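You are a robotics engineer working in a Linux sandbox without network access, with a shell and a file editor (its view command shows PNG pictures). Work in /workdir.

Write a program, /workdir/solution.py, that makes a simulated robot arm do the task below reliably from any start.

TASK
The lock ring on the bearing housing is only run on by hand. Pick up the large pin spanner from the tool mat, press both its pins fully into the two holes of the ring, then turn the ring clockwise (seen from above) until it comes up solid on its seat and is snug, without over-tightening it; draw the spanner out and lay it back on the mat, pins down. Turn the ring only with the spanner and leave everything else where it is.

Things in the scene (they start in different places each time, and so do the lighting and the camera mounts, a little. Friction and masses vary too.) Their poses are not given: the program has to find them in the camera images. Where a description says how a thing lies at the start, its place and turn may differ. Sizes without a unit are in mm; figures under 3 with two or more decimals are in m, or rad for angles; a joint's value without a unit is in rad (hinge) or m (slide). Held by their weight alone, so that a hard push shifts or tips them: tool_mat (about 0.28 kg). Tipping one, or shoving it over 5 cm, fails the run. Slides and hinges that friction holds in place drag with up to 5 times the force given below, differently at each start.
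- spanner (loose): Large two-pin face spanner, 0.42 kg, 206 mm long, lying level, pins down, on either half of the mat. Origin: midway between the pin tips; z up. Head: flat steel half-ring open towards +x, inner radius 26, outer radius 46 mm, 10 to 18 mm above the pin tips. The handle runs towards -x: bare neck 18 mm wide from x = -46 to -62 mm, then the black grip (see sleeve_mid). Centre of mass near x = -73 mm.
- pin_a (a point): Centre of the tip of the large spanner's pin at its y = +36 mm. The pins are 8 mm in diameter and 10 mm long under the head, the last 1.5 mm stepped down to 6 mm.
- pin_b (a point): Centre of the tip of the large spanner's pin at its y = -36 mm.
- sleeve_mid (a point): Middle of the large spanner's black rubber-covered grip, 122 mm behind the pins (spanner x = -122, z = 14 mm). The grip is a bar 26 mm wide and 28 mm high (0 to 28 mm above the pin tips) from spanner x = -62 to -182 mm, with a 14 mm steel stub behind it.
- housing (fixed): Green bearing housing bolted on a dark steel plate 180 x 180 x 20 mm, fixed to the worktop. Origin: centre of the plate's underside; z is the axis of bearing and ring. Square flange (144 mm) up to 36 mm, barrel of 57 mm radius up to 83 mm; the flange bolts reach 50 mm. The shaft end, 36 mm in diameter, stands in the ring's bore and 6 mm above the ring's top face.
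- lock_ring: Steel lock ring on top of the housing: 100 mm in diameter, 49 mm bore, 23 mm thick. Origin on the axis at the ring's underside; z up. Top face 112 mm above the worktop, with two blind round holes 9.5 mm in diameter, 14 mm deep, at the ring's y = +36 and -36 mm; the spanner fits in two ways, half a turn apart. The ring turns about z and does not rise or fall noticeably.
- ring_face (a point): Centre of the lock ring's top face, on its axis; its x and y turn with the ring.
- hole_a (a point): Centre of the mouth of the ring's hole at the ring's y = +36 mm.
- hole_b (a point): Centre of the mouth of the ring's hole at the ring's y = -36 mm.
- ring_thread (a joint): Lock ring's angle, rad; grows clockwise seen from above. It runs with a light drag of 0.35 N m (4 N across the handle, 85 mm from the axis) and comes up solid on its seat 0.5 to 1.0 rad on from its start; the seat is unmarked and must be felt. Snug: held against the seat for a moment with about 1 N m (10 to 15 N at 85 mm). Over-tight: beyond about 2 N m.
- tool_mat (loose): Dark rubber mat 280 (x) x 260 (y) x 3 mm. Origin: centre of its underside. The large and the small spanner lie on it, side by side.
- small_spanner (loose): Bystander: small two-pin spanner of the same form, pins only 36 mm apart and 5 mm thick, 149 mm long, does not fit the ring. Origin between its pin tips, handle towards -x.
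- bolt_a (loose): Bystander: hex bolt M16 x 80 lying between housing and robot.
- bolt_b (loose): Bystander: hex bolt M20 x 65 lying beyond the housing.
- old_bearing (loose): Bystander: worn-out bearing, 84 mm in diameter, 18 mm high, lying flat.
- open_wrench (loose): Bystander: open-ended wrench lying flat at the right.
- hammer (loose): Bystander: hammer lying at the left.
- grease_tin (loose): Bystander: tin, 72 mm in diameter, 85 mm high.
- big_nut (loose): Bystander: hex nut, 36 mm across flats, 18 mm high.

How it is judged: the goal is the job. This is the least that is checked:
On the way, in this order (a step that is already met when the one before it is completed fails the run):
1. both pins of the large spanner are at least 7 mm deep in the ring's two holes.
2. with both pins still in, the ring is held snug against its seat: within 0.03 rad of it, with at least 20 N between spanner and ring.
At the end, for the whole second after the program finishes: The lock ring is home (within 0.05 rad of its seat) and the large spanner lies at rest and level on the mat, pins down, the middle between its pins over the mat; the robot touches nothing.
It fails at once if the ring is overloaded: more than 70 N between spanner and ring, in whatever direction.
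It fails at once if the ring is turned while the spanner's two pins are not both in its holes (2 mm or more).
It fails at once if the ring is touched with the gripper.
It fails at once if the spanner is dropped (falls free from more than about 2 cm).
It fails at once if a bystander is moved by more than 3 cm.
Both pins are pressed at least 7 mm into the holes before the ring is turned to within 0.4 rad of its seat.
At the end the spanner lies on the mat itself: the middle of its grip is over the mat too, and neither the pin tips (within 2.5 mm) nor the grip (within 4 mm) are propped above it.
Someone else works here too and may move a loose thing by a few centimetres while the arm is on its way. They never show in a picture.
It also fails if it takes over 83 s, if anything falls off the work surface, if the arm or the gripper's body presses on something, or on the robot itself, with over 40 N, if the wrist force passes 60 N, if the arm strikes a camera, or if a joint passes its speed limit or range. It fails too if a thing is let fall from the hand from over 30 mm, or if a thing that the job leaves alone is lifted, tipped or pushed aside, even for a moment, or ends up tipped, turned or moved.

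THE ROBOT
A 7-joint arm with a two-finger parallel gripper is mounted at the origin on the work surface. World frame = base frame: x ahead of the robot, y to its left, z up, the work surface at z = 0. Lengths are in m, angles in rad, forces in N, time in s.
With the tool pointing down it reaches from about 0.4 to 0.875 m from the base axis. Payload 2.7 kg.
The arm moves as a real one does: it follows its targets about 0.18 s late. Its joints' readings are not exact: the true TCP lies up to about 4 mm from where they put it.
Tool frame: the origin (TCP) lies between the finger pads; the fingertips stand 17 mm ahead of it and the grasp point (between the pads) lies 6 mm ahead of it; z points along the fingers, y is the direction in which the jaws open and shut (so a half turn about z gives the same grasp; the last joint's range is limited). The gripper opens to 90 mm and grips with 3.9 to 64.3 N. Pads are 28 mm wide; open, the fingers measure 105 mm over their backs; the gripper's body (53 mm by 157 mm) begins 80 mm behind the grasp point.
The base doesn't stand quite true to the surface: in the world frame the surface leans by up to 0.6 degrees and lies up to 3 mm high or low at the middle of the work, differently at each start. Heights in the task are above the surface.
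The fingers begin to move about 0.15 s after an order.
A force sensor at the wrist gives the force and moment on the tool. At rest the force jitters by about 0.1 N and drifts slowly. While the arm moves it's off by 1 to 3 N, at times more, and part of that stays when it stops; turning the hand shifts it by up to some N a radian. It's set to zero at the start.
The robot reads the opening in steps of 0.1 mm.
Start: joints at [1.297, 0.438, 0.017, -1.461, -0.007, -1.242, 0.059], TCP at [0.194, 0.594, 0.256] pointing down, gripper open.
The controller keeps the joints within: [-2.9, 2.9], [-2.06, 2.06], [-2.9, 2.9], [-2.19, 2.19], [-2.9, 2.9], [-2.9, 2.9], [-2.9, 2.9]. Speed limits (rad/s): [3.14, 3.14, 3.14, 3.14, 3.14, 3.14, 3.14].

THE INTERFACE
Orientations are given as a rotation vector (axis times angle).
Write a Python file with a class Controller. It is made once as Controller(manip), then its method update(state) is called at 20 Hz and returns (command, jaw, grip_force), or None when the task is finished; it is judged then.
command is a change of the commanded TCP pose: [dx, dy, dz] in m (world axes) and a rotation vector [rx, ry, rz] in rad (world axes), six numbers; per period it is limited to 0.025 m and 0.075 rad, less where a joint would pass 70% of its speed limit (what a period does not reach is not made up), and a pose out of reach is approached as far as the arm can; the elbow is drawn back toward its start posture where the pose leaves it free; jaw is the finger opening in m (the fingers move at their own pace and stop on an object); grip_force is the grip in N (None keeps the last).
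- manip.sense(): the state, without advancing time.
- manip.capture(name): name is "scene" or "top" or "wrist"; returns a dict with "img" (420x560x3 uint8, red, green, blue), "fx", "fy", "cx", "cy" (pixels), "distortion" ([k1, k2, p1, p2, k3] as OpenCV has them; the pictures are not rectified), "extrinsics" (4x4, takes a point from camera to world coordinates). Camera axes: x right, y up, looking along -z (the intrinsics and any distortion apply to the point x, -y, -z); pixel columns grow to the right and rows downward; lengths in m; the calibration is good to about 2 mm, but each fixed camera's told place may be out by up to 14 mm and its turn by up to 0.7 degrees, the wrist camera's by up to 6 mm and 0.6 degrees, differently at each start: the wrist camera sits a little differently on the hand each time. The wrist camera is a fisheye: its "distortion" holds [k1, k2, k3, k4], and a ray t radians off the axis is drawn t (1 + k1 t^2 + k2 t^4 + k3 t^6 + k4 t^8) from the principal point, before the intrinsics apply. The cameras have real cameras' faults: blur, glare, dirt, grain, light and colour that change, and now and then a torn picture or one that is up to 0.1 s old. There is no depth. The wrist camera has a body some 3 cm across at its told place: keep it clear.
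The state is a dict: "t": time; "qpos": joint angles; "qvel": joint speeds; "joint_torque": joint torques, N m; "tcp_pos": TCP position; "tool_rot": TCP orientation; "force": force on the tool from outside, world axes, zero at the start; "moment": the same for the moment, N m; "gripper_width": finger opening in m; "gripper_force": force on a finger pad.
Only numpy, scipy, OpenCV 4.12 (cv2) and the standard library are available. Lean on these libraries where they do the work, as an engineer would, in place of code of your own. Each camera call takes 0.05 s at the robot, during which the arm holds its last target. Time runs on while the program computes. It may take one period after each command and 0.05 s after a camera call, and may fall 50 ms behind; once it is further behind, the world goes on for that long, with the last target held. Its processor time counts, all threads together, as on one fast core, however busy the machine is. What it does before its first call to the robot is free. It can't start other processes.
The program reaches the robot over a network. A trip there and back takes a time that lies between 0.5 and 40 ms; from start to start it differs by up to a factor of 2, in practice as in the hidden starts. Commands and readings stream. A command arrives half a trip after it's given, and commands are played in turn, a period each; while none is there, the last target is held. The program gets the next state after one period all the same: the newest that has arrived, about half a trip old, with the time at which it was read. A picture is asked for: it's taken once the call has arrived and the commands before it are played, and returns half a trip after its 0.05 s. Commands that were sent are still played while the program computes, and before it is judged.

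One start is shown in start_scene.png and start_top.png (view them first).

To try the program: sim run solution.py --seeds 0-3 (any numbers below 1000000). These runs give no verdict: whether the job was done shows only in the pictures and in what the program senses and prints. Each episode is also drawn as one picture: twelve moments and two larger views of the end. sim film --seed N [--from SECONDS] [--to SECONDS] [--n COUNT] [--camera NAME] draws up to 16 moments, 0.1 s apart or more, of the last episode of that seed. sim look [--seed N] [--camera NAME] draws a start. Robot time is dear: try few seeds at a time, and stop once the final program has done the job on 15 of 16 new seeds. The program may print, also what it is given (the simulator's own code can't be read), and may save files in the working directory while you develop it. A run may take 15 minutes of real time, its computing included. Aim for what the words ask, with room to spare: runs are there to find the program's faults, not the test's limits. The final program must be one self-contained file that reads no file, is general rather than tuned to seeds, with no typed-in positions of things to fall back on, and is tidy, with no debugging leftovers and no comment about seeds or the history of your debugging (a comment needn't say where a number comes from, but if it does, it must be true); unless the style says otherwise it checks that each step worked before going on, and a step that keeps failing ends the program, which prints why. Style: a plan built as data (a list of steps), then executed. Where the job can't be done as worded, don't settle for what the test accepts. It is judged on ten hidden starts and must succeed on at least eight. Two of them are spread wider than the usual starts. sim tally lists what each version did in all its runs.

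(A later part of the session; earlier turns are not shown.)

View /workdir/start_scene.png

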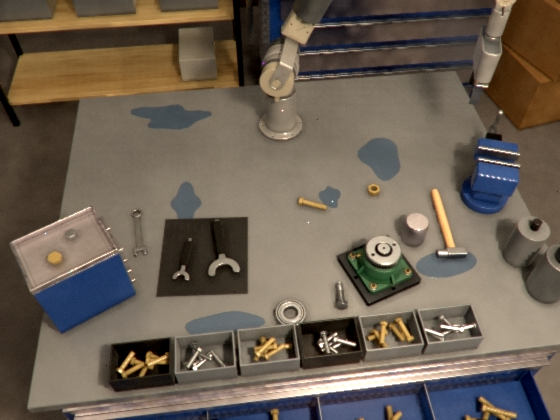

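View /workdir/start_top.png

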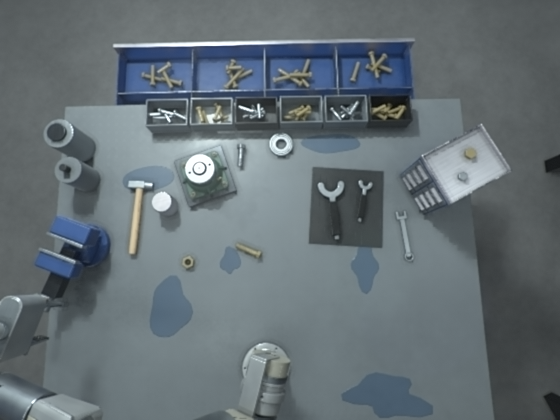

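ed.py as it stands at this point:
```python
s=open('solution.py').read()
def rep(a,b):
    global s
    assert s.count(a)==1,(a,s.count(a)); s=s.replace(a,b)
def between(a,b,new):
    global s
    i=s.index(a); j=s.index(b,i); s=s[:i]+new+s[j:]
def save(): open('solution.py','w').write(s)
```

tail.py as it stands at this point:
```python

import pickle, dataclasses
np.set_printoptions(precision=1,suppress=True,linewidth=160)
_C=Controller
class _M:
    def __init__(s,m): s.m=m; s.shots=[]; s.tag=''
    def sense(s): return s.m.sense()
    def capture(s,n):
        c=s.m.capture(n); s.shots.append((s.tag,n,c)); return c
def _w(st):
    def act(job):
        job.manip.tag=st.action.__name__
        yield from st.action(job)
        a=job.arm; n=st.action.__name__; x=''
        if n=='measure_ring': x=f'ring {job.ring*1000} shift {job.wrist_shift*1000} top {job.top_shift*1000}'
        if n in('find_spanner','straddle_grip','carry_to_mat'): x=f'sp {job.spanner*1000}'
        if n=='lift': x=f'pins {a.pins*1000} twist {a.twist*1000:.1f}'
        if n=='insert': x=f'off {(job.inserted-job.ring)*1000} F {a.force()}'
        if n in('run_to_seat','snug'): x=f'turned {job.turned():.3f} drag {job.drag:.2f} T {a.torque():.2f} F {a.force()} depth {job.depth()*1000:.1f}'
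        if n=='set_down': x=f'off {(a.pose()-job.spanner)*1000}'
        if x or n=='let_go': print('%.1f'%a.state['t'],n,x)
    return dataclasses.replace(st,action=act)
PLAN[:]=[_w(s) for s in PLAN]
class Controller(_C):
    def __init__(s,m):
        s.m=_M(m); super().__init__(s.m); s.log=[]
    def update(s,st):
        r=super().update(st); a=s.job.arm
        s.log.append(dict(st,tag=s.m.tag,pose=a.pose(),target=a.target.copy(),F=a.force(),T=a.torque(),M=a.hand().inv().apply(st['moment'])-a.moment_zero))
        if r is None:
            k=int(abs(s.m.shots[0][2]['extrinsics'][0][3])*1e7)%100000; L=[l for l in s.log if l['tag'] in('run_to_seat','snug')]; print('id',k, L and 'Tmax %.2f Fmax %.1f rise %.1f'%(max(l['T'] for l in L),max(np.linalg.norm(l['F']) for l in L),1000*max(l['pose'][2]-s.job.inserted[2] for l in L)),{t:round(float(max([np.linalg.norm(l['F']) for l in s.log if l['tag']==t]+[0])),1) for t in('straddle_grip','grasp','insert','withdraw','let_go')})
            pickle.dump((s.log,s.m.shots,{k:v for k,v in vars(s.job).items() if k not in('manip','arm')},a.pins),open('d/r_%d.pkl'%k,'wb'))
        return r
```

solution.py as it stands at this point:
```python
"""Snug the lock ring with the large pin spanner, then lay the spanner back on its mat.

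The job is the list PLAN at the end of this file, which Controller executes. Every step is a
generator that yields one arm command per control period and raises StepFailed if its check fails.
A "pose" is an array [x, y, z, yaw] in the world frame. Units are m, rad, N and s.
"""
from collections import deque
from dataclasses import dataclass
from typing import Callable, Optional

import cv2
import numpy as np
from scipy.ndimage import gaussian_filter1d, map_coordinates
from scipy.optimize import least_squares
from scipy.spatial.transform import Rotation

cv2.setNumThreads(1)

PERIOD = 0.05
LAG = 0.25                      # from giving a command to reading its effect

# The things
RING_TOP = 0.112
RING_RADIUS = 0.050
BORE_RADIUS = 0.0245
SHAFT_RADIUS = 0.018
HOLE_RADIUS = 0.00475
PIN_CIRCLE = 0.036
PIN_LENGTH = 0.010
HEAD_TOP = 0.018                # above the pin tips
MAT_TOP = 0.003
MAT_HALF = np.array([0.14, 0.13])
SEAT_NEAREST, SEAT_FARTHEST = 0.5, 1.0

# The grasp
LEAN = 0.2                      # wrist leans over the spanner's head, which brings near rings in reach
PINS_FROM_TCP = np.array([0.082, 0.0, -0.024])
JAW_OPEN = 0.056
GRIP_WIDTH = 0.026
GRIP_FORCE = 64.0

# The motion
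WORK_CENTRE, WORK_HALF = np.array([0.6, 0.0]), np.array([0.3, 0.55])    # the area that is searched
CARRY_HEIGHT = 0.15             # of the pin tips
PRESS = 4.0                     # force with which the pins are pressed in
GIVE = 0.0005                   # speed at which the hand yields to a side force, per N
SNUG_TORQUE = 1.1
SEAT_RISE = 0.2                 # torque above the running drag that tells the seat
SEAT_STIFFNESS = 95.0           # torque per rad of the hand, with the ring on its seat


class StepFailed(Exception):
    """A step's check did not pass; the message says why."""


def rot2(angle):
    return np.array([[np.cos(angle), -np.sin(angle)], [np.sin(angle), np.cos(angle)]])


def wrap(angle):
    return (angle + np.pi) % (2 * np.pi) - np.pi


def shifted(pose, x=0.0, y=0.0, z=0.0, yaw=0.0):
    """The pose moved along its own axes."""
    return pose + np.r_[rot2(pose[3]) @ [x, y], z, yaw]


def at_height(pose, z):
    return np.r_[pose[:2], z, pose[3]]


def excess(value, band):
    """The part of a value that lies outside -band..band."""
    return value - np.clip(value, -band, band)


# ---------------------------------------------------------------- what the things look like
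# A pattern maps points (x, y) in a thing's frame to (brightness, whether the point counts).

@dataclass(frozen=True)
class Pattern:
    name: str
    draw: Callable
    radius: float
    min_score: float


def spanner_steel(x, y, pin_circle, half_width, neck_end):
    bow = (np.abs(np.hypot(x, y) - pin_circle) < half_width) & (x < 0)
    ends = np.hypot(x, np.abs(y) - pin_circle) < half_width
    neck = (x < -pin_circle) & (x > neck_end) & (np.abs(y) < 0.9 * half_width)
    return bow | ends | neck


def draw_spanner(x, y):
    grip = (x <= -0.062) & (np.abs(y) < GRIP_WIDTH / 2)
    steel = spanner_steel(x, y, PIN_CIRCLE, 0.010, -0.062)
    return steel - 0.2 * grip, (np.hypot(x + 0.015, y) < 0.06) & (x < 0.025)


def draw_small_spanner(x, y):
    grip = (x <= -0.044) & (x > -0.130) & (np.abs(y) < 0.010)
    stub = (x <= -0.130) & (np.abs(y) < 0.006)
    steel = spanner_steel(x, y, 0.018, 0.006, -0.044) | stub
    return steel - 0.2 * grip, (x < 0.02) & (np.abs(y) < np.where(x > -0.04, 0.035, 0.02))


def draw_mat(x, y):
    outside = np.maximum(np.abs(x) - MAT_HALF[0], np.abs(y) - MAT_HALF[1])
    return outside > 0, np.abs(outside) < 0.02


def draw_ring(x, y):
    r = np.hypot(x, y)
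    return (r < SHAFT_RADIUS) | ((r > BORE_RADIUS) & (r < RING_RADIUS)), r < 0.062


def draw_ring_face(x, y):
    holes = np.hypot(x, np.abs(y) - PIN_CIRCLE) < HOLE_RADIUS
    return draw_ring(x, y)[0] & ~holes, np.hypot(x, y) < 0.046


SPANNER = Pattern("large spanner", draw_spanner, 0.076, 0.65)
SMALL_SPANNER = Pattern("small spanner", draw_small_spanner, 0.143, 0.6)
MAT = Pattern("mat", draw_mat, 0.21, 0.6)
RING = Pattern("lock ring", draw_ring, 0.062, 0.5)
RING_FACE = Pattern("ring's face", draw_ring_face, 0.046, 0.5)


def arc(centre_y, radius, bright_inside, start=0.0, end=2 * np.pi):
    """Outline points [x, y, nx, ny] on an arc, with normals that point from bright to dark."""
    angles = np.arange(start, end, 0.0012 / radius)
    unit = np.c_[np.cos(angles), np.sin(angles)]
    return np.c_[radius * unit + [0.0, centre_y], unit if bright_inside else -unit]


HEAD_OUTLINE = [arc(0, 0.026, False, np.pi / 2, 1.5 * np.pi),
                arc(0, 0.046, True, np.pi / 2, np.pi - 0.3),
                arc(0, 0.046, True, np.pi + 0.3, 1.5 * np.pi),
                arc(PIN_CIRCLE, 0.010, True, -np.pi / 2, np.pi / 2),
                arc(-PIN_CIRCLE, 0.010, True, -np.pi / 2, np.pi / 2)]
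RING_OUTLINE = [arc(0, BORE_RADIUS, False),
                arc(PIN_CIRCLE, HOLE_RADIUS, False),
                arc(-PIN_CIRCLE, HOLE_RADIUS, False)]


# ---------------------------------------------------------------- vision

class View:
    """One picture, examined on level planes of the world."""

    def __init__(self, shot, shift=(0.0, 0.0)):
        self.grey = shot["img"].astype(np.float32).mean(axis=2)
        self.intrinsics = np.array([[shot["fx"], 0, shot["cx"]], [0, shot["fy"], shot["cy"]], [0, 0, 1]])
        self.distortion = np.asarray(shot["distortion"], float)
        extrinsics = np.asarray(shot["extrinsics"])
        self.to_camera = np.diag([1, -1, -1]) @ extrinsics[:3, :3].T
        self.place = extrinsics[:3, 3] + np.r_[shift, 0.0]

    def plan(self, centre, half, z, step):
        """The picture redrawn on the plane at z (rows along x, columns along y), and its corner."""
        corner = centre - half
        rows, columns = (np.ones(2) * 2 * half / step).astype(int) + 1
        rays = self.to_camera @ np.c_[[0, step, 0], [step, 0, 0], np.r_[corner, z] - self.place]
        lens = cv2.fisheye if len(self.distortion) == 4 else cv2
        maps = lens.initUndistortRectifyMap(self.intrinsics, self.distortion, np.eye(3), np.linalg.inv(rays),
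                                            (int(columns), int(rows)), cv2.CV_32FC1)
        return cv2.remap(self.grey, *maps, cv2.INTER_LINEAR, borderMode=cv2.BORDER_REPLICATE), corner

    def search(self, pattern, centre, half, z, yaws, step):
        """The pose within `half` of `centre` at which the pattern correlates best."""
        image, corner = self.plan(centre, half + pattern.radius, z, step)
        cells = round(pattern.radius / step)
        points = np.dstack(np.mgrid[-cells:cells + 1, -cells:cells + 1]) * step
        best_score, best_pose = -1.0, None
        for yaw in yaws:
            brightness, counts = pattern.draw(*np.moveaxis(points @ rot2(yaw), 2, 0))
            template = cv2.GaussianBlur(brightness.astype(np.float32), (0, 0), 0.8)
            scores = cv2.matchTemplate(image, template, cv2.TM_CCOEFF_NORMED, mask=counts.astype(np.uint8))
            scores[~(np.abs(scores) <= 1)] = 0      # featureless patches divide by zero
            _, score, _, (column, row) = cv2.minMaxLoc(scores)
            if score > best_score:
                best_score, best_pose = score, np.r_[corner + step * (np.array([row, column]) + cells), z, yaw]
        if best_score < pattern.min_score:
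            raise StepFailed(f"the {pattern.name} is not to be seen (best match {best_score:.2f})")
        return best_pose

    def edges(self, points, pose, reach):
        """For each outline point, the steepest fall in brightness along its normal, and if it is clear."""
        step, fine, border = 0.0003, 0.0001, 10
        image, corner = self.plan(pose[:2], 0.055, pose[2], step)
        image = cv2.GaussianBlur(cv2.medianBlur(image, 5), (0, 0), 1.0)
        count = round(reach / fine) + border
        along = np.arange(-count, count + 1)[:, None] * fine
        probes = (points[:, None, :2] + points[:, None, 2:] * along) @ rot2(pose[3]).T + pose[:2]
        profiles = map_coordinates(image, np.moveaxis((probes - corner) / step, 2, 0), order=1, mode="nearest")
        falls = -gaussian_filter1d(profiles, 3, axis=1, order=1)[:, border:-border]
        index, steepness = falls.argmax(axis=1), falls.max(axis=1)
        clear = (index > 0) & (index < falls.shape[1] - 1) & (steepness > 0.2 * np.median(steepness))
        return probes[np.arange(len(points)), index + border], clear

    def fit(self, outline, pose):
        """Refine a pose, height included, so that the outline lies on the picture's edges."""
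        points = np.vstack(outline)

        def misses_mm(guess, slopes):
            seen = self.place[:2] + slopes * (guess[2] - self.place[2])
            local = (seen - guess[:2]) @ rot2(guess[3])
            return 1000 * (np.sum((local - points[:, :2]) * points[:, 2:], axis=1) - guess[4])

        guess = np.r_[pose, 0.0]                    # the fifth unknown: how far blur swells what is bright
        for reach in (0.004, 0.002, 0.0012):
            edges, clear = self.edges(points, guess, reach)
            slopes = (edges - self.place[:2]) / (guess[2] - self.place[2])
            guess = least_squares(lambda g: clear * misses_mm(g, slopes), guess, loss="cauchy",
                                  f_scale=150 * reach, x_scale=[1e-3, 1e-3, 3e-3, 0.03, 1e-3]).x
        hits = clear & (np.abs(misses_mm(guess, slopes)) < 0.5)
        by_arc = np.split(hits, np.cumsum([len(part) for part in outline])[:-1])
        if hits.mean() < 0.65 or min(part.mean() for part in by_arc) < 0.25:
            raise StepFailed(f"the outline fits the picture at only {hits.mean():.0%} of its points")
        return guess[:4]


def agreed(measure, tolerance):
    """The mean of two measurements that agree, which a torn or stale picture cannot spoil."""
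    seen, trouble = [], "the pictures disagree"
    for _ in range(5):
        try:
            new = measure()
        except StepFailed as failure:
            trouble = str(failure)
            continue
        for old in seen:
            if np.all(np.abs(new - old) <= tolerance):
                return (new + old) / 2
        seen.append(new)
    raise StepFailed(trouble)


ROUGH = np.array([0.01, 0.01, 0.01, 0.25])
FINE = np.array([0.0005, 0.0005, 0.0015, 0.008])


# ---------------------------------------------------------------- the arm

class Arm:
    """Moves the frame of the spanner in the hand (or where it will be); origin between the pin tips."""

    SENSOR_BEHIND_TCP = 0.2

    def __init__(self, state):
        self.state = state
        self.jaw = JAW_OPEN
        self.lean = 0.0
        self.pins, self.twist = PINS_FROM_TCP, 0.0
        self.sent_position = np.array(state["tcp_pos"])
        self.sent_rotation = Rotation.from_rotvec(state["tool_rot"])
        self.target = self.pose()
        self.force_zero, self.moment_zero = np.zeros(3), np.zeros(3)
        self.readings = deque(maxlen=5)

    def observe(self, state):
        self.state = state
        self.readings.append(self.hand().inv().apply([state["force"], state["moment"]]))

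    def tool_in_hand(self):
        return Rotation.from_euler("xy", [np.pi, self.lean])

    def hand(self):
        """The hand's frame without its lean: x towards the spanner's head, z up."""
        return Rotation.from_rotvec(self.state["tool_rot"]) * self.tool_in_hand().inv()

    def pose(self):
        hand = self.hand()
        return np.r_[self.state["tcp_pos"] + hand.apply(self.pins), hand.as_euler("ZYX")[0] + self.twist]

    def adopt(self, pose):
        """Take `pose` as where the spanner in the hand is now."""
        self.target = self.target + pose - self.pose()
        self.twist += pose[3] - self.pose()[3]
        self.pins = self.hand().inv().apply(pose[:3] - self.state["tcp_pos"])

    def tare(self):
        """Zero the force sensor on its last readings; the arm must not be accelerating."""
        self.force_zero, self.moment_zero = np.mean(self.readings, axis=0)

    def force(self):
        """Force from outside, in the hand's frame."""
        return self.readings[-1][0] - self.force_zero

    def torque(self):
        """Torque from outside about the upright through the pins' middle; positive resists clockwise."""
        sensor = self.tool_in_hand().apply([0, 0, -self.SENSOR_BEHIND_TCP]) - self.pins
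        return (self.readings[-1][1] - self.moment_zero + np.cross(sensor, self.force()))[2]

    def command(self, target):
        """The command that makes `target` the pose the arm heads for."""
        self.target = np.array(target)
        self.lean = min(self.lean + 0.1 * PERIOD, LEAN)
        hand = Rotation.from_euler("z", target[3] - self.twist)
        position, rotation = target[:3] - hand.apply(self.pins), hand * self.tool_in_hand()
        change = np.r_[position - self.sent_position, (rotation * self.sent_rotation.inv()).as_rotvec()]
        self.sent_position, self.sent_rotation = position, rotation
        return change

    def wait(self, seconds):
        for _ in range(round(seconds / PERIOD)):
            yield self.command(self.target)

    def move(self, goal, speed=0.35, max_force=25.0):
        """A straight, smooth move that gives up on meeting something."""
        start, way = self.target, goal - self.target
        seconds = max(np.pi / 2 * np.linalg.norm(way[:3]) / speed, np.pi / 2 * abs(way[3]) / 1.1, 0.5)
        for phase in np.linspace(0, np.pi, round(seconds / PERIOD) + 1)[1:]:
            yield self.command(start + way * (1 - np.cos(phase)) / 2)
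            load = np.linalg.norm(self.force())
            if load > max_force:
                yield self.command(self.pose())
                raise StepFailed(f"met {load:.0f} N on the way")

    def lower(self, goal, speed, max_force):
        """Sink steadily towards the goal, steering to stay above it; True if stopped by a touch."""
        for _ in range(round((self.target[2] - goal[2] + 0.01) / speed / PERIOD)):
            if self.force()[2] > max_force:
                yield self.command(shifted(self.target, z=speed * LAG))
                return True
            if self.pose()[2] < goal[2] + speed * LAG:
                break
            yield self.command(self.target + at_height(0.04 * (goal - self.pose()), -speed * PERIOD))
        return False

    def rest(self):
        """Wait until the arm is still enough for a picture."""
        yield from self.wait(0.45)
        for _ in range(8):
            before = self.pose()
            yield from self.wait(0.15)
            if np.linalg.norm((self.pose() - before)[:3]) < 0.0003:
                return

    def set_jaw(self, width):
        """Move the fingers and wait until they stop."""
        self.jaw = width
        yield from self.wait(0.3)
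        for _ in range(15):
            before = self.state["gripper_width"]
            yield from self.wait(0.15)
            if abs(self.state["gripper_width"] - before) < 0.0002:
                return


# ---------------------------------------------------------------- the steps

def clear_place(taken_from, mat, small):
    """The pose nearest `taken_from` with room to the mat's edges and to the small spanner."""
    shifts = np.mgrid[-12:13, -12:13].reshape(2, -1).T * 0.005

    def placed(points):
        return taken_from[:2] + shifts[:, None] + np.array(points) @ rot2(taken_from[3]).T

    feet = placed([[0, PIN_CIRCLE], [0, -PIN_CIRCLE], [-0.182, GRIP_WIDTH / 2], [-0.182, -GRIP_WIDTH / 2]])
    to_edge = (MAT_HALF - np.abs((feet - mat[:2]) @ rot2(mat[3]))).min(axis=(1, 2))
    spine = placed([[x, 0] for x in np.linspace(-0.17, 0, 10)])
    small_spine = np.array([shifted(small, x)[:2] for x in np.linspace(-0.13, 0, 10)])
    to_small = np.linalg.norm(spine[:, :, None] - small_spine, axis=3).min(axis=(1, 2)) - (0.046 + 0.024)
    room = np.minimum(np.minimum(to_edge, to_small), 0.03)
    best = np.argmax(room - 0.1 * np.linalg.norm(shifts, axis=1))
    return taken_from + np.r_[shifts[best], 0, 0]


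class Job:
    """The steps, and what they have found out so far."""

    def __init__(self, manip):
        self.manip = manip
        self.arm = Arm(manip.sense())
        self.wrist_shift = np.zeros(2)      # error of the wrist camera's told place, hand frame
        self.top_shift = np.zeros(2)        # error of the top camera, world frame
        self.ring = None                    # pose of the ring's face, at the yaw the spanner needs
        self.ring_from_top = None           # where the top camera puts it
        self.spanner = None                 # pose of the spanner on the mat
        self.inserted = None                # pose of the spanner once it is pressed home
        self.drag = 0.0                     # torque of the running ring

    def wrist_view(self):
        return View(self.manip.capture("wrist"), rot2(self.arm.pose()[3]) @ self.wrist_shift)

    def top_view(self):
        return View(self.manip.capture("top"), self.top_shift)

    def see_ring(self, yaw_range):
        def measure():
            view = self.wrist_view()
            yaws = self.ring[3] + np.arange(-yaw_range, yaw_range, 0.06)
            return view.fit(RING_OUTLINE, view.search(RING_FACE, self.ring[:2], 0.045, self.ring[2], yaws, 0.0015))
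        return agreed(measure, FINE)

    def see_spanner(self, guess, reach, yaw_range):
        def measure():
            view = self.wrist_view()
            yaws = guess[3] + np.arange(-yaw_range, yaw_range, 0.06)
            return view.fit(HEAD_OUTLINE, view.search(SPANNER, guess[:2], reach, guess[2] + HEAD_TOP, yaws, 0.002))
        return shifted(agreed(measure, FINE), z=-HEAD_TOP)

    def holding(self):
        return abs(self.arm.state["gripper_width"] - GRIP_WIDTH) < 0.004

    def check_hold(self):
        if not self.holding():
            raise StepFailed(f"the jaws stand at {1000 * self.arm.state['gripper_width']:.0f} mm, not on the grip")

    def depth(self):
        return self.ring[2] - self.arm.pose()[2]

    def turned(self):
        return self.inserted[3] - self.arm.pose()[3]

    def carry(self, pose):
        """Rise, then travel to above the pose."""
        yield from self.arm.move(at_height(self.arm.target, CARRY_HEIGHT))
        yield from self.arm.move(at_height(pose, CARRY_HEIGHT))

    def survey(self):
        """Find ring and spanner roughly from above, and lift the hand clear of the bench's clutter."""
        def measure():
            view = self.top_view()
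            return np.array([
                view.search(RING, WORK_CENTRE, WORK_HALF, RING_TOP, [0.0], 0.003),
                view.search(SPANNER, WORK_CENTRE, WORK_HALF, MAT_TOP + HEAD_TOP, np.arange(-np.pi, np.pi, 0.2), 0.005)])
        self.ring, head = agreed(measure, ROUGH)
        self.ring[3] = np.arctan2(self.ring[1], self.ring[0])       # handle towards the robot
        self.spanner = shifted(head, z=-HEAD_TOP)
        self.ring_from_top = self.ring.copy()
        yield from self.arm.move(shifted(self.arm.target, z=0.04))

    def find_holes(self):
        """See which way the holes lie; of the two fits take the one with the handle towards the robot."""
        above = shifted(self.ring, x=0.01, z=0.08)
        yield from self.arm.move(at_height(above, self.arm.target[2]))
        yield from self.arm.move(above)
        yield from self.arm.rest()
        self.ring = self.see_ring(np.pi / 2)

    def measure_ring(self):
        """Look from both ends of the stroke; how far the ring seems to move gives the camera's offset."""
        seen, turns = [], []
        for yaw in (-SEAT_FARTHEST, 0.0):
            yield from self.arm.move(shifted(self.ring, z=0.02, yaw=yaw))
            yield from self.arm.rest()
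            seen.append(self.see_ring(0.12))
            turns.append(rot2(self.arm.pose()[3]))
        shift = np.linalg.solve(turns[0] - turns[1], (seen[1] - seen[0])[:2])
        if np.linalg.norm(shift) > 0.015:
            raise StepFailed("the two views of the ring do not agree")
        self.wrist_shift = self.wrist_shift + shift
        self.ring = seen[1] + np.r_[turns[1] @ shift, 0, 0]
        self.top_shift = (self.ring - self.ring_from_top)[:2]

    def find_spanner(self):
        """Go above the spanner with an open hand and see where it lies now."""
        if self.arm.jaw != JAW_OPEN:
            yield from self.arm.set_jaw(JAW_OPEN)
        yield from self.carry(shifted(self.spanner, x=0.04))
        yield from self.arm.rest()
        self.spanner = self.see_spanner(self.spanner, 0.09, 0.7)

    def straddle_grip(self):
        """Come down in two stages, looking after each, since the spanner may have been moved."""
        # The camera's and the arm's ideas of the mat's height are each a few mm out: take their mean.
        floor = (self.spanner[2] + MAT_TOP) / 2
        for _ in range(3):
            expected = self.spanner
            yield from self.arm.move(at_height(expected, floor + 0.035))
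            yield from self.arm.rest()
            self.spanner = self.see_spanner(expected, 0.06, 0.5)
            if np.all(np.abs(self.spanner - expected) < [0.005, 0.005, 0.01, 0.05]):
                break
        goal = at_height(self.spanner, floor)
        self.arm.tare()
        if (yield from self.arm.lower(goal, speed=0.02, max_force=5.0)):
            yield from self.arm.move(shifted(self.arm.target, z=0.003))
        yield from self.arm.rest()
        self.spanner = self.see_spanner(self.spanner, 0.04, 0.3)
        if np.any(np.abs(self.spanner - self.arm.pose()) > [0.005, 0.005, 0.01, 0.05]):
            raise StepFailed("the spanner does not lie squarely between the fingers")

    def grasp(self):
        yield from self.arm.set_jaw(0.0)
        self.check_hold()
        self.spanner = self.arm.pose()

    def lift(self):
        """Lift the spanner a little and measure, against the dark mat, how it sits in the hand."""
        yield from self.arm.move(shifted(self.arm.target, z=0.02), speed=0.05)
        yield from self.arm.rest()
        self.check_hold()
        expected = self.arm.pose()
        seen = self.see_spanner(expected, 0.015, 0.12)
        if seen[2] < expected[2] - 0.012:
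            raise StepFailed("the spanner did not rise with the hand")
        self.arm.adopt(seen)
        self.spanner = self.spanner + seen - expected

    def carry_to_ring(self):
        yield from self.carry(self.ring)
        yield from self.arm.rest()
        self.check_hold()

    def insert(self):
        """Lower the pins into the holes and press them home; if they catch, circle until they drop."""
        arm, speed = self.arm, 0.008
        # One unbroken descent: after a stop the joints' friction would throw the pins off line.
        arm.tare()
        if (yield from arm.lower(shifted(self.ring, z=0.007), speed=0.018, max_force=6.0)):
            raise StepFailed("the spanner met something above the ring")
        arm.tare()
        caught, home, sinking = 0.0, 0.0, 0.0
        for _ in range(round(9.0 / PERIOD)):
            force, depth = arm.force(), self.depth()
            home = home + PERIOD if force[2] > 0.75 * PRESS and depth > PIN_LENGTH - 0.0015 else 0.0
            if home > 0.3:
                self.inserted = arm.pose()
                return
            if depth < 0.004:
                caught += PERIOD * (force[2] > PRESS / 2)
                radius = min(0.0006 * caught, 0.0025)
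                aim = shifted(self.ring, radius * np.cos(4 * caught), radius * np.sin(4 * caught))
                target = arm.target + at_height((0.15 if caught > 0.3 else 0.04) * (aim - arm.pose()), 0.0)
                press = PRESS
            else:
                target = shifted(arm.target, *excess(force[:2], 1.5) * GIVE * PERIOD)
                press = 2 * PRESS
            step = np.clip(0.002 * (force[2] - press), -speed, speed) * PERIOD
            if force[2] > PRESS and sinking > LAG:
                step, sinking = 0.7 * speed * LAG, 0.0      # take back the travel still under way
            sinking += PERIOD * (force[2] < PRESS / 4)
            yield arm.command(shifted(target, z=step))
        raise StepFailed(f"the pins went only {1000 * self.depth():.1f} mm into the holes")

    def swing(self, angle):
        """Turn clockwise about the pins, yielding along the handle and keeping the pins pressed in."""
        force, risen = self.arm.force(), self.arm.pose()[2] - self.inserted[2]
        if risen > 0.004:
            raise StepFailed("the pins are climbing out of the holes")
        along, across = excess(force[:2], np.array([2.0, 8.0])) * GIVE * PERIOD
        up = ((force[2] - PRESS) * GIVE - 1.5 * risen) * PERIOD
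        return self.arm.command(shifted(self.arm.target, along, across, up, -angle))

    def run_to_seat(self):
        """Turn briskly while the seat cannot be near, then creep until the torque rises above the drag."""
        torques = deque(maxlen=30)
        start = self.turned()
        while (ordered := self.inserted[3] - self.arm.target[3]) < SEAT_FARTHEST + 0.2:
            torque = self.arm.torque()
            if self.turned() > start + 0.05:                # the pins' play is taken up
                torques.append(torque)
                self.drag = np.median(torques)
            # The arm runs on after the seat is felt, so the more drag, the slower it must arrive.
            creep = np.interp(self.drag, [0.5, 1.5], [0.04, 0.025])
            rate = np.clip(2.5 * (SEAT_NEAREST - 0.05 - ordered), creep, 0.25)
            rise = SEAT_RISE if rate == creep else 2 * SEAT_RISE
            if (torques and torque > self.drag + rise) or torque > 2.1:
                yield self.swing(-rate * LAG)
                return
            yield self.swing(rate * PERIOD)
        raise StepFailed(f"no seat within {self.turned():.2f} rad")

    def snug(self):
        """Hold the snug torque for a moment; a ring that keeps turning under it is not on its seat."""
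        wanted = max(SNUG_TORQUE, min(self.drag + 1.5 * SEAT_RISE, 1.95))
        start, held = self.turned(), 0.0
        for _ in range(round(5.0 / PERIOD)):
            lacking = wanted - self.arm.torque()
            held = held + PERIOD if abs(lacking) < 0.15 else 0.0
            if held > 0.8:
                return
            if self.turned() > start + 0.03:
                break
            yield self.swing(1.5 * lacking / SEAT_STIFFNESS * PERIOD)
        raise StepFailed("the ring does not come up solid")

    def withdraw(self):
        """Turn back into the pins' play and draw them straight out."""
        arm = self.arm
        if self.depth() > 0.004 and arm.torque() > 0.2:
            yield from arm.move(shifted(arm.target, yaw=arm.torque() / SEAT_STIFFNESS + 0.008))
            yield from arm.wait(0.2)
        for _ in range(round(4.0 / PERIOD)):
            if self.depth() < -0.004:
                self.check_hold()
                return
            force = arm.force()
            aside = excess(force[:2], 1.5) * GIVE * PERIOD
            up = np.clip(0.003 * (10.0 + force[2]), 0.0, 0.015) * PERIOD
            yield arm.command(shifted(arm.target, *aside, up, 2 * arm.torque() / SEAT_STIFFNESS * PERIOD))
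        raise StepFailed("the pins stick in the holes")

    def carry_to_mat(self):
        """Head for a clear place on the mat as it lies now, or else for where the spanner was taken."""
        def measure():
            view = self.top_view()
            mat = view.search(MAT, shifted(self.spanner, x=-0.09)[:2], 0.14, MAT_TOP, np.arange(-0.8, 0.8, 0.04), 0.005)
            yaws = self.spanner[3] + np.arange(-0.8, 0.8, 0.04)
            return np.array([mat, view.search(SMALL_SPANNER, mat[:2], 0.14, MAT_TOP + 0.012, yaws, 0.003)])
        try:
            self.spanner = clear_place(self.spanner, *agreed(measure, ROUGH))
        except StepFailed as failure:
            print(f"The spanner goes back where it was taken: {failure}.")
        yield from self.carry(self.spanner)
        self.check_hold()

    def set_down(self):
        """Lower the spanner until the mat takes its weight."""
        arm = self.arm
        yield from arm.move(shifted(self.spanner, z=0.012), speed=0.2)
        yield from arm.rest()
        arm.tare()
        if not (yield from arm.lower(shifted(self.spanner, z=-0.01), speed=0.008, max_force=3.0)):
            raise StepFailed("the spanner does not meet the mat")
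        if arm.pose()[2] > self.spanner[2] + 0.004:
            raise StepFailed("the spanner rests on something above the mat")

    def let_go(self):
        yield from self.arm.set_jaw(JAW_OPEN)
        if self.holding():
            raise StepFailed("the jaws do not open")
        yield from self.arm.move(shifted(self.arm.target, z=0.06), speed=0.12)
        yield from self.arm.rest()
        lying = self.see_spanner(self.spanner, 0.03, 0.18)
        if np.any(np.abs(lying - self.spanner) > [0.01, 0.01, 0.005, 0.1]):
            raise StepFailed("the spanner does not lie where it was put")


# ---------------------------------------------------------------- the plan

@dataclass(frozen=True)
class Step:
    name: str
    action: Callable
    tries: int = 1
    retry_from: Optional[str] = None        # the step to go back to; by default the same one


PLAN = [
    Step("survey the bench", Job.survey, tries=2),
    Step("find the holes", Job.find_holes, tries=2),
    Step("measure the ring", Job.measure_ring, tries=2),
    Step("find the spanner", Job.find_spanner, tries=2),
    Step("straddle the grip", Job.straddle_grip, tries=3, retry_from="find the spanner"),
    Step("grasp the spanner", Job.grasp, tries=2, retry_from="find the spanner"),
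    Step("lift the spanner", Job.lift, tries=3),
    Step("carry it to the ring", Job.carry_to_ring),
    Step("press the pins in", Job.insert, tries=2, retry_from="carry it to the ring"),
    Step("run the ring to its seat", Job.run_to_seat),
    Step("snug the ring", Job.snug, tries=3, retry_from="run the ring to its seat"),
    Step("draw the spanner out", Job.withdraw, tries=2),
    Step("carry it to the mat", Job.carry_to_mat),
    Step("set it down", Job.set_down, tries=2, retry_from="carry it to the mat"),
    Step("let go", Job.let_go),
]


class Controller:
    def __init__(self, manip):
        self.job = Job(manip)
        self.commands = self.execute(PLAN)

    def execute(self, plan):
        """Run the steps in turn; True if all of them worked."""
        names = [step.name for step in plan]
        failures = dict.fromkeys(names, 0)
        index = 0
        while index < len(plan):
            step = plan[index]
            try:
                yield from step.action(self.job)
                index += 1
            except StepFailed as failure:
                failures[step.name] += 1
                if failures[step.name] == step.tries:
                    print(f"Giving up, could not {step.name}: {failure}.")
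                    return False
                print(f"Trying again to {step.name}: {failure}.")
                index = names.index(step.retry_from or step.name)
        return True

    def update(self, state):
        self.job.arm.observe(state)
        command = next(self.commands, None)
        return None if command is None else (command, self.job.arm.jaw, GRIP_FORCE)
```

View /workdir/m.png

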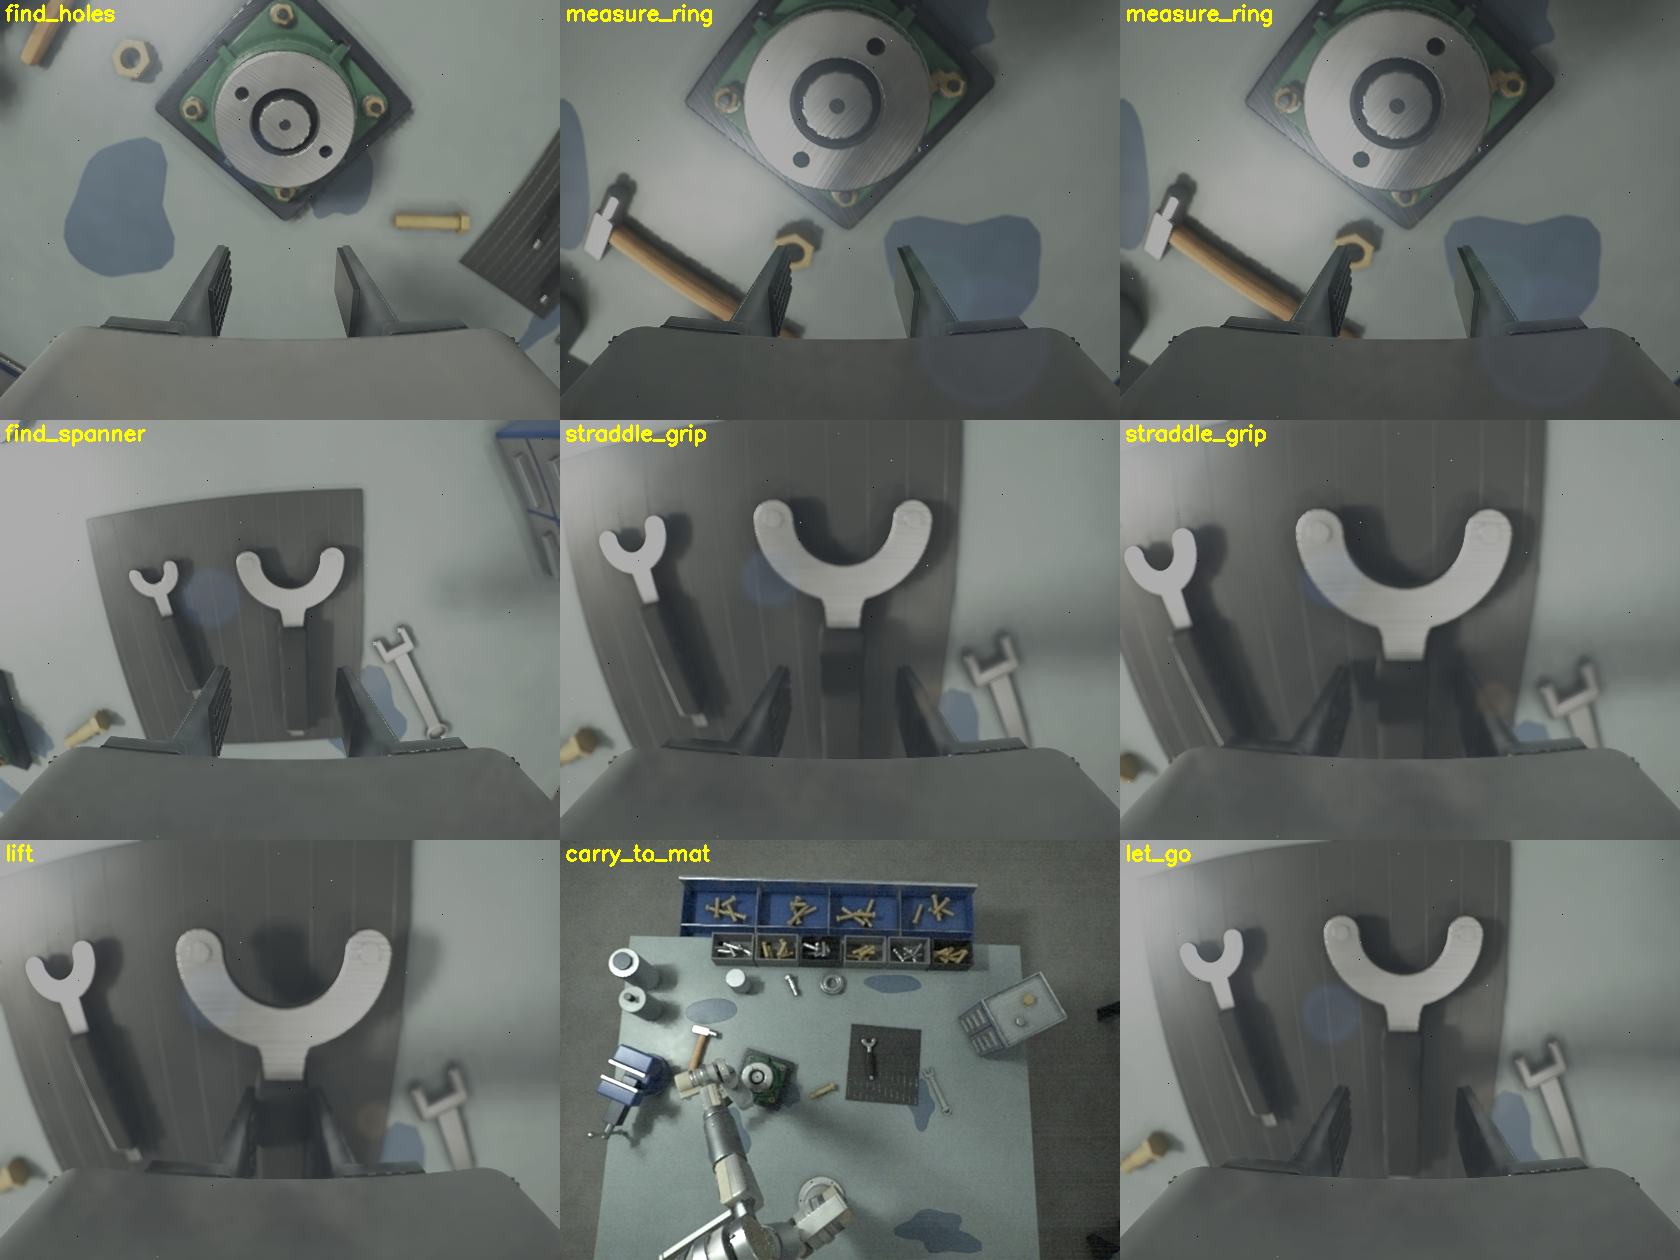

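```bash
cd /workdir; cat > e2.py <<'E'
from ed import *
rep('''    min_score: float
''','''    min_score: float
    widest_mark: float = 0.0    # if set, only dark marks narrower than this count, which hides sheen
''')
rep('''draw_ring_face, 0.046, 0.5)''','''draw_ring_face, 0.046, 0.4, widest_mark=0.014)''')
rep('''        cells = round(pattern.radius / step)
''','''        if pattern.widest_mark:
            kernel = np.ones((round(pattern.widest_mark / step) | 1,) * 2, np.uint8)
            image = image / (cv2.morphologyEx(image, cv2.MORPH_CLOSE, kernel) + 1)
        cells = round(pattern.radius / step)
''')
rep("SEAT_RISE = 0.2 ","SEAT_RISE = 0.1 ")
rep("up = ((force[2] - PRESS) * GIVE - 1.5 * risen) * PERIOD","up = ((force[2] - 1.0) * GIVE - 1.5 * risen) * PERIOD")
rep("np.array([2.0, 8.0])","np.array([2.0, 4.0])")
rep("yielding along the handle and keeping the pins pressed in","yielding to side forces and keeping the pins in")
rep("np.interp(self.drag, [0.5, 1.5], [0.04, 0.025])","np.interp(self.drag, [0.5, 1.6], [0.045, 0.022])")
rep("else 2 * SEAT_RISE","else 3 * SEAT_RISE")
rep("yield self.swing(-rate * LAG)","yield self.swing(-1.4 * rate * LAG)         # take back the turn still under way")
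between('        wanted = max(SNUG','        raise StepFailed("the ring does not come','''        wanted = max(SNUG_TORQUE, self.drag + 2.5 * SEAT_RISE)
        start, held = self.turned(), 0.0
        for _ in range(round(5.0 / PERIOD)):
            lacking = wanted - self.arm.torque()
            held = held + PERIOD if lacking < SEAT_RISE else 0.0
            if held > 0.6:
                return
            if self.turned() > start + 0.03:
                break
            gain = 2.0 if lacking > 0 else 6.0
            yield self.swing(gain * lacking / SEAT_STIFFNESS * PERIOD)
''')
rep('''        arm = self.arm
        if self.depth() > 0.004 and arm.torque() > 0.2:''','''        arm = self.arm
        if np.linalg.norm((arm.pose() - self.ring)[:2]) > RING_RADIUS:
            return
        if arm.torque() > 0.2:''')
rep("SEAT_STIFFNESS + 0.008","SEAT_STIFFNESS + 0.01")
between('    Step("draw the spanner out"','class Controller',''']  + PUT_BACK


'''.replace(']  +','] +'))
rep('PLAN = [\n','''PUT_BACK = [
    Step("draw the spanner out", Job.withdraw, tries=2),
    Step("carry it to the mat", Job.carry_to_mat),
    Step("set it down", Job.set_down, tries=2, retry_from="carry it to the mat"),
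    Step("let go", Job.let_go),
]

PLAN = [
''')
rep('''        self.commands = self.execute(PLAN)
''','''        self.commands = self.run()

    def run(self):
        """Execute the plan; if it is given up, don't end with the spanner in the hand."""
        if (yield from self.execute(PLAN)):
            print("The ring is snug and the spanner is back on the mat.")
        elif self.job.holding():
            yield from self.execute(PUT_BACK)
''')
save()
E
python3 e2.py
cat > mk.py <<'E'
s=open('solution.py').read()
s=s.replace("        if best_score < pattern.min_score:","        _S.setdefault(pattern.name[:7],[]).append(best_score)\n        if best_score < pattern.min_score:")
s=s.replace("        if hits.mean() <","        _S.setdefault('fit%d'%len(outline),[]).append(hits.mean()); _S.setdefault('arc%d'%len(outline),[]).append(min(p.mean() for p in by_arc))\n        if hits.mean() <")
t=open('tail.py').read().replace("            pickle.dump(","            print({k:round(float(min(v)),2) for k,v in _S.items()},len(s.m.shots))\n            pickle.dump(")
open('dev.py','w').write(s+'\n_S={}\n'+t)
E
python3 mk.py; sim run dev.py --seeds 5-8 | grep -v "find_sp\|carry_to\|drawn"
```

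```text
seed 5: ran (35.83 s, 1.03 s of it while the program computed)
  peaks (forces smoothed over 0.04 s; joint_speed as a share of its limit): {'wrist_N': 1.71, 'joint_speed': 0.31}
  printed:
    11.7 measure_ring ring [517.5 237.9 107.8 271.5] shift [-4.5  2.8] top [ 0.5 -2.1]
    Trying again to straddle the grip: the large spanner is not to be seen (best match 0.55).
    Trying again to straddle the grip: the large spanner is not to be seen (best match 0.56).
    Giving up, could not straddle the grip: the large spanner is not to be seen (best match 0.56).
    id 65126 [] {'straddle_grip': 2.4, 'grasp': 0.0, 'insert': 0.0, 'withdraw': 0.0, 'let_go': 0.0}
    {'lock ri': 0.84, 'large s': 0.55, "ring's ": 0.9, 'fit3': 0.8, 'arc3': 0.73, 'fit5': 0.88, 'arc5': 0.63} 35
seed 6: ran (49.24 s, 1.05 s of it while the program computed)
  peaks (forces smoothed over 0.04 s; joint_speed as a share of its limit): {'wrist_N': 11.21, 'joint_speed': 0.36}
  printed:
    12.8 measure_ring ring [ 604.3  181.2  115.4 -127.2] shift [-1.2  2.3] top [3.3 1.2]
    20.5 straddle_grip sp [ 611.7 -117.9    5.4  -90. ]
    22.7 lift pins [ 82.3  -0.4 -22.3] twist 1.1
    30.3 insert off [  0.6   0.  -10.6   0.3] F [-1.3  0.1  9.2]
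    35.5 run_to_seat turned 0.543 drag 0.85 T 1.15 F [ 5.4 -0.1 -5.4] depth 9.2
    37.3 snug turned 0.542 drag 0.85 T 1.21 F [ 0.3 -3.   5. ] depth 10.5
    45.4 set_down off [ 0.   0.2 -0.1 -0.1]
    47.7 let_go 
    The ring is snug and the spanner is back on the mat.
    id 96462 Tmax 1.28 Fmax 11.2 rise 1.4 {'straddle_grip': 1.9, 'grasp': 0.9, 'insert': 9.7, 'withdraw': 15.4, 'let_go': 13.5}
    {'lock ri': 0.91, 'large s': 0.87, "ring's ": 0.91, 'fit3': 0.97, 'arc3': 0.95, 'fit5': 0.86, 'arc5': 0.65, 'mat': 0.94, 'small s': 0.95} 20
seed 7: ran (62.18 s, 1.1 s of it while the program computed)
  peaks (forces smoothed over 0.04 s; joint_speed as a share of its limit): {'wrist_N': 10.74, 'joint_speed': 0.38}
  printed:
    12.3 measure_ring ring [637.3 158.7 113.6 117.2] shift [-0.3 -1.3] top [-2.7 -0.3]
    20.7 straddle_grip sp [ 603.2 -226.4    0.8   22.9]
    22.8 lift pins [ 82.5  -0.4 -26.1] twist 2.6
    30.7 insert off [  0.4  -0.1 -10.7  -0. ] F [-0.   0.3  6.7]
    46.5 run_to_seat turned 0.891 drag 1.00 T 1.28 F [ 4.   2.8 -2. ] depth 9.9
    49.5 snug turned 0.886 drag 1.00 T 1.26 F [-1.7 -5.   2.6] depth 10.5
    58.4 set_down off [ 2.1 -0.6  0.3 -0.1]
    60.7 let_go 
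    The ring is snug and the spanner is back on the mat.
    id 5924 Tmax 1.74 Fmax 13.9 rise 1.3 {'straddle_grip': 1.8, 'grasp': 3.1, 'insert': 7.4, 'withdraw': 7.0, 'let_go': 13.0}
    {'lock ri': 0.9, 'large s': 0.84, "ring's ": 0.93, 'fit3': 0.98, 'arc3': 0.97, 'fit5': 0.87, 'arc5': 0.71, 'mat': 0.96, 'small s': 0.92} 20
seed 8: ran (53.73 s, 1.18 s of it while the program computed)
  peaks (forces smoothed over 0.04 s; joint_speed as a share of its limit): {'wrist_N': 11.13, 'joint_speed': 0.31}
  printed:
    11.6 measure_ring ring [563.3  98.5 110.2 214.1] shift [ 0.6 -0.5] top [-3.2  5.5]
    20.2 straddle_grip sp [ 624.6 -130.1    0.8 -215.7]
    22.7 lift pins [ 82.4  -0.  -25.7] twist -2.5
    30.4 insert off [  0.1  -0.  -10.4   0.1] F [-0.8  0.3  7.6]
    37.7 run_to_seat turned 0.602 drag 1.01 T 1.23 F [ 5.9 -1.1  6. ] depth 10.2
    42.0 snug turned 0.604 drag 1.01 T 1.32 F [-6.5 -0.3  2.7] depth 9.3
    50.0 set_down off [0.  0.1 0.  0. ]
    52.3 let_go 
    The ring is snug and the spanner is back on the mat.
    id 28592 Tmax 1.37 Fmax 13.2 rise 4.0 {'straddle_grip': 2.2, 'grasp': 1.1, 'insert': 8.6, 'withdraw': 11.8, 'let_go': 9.1}
    {'lock ri': 0.88, 'large s': 0.73, "ring's ": 0.92, 'fit3': 0.98, 'arc3': 0.98, 'fit5': 0.9, 'arc5': 0.61, 'mat': 0.96, 'small s': 0.91} 20
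4 run
```

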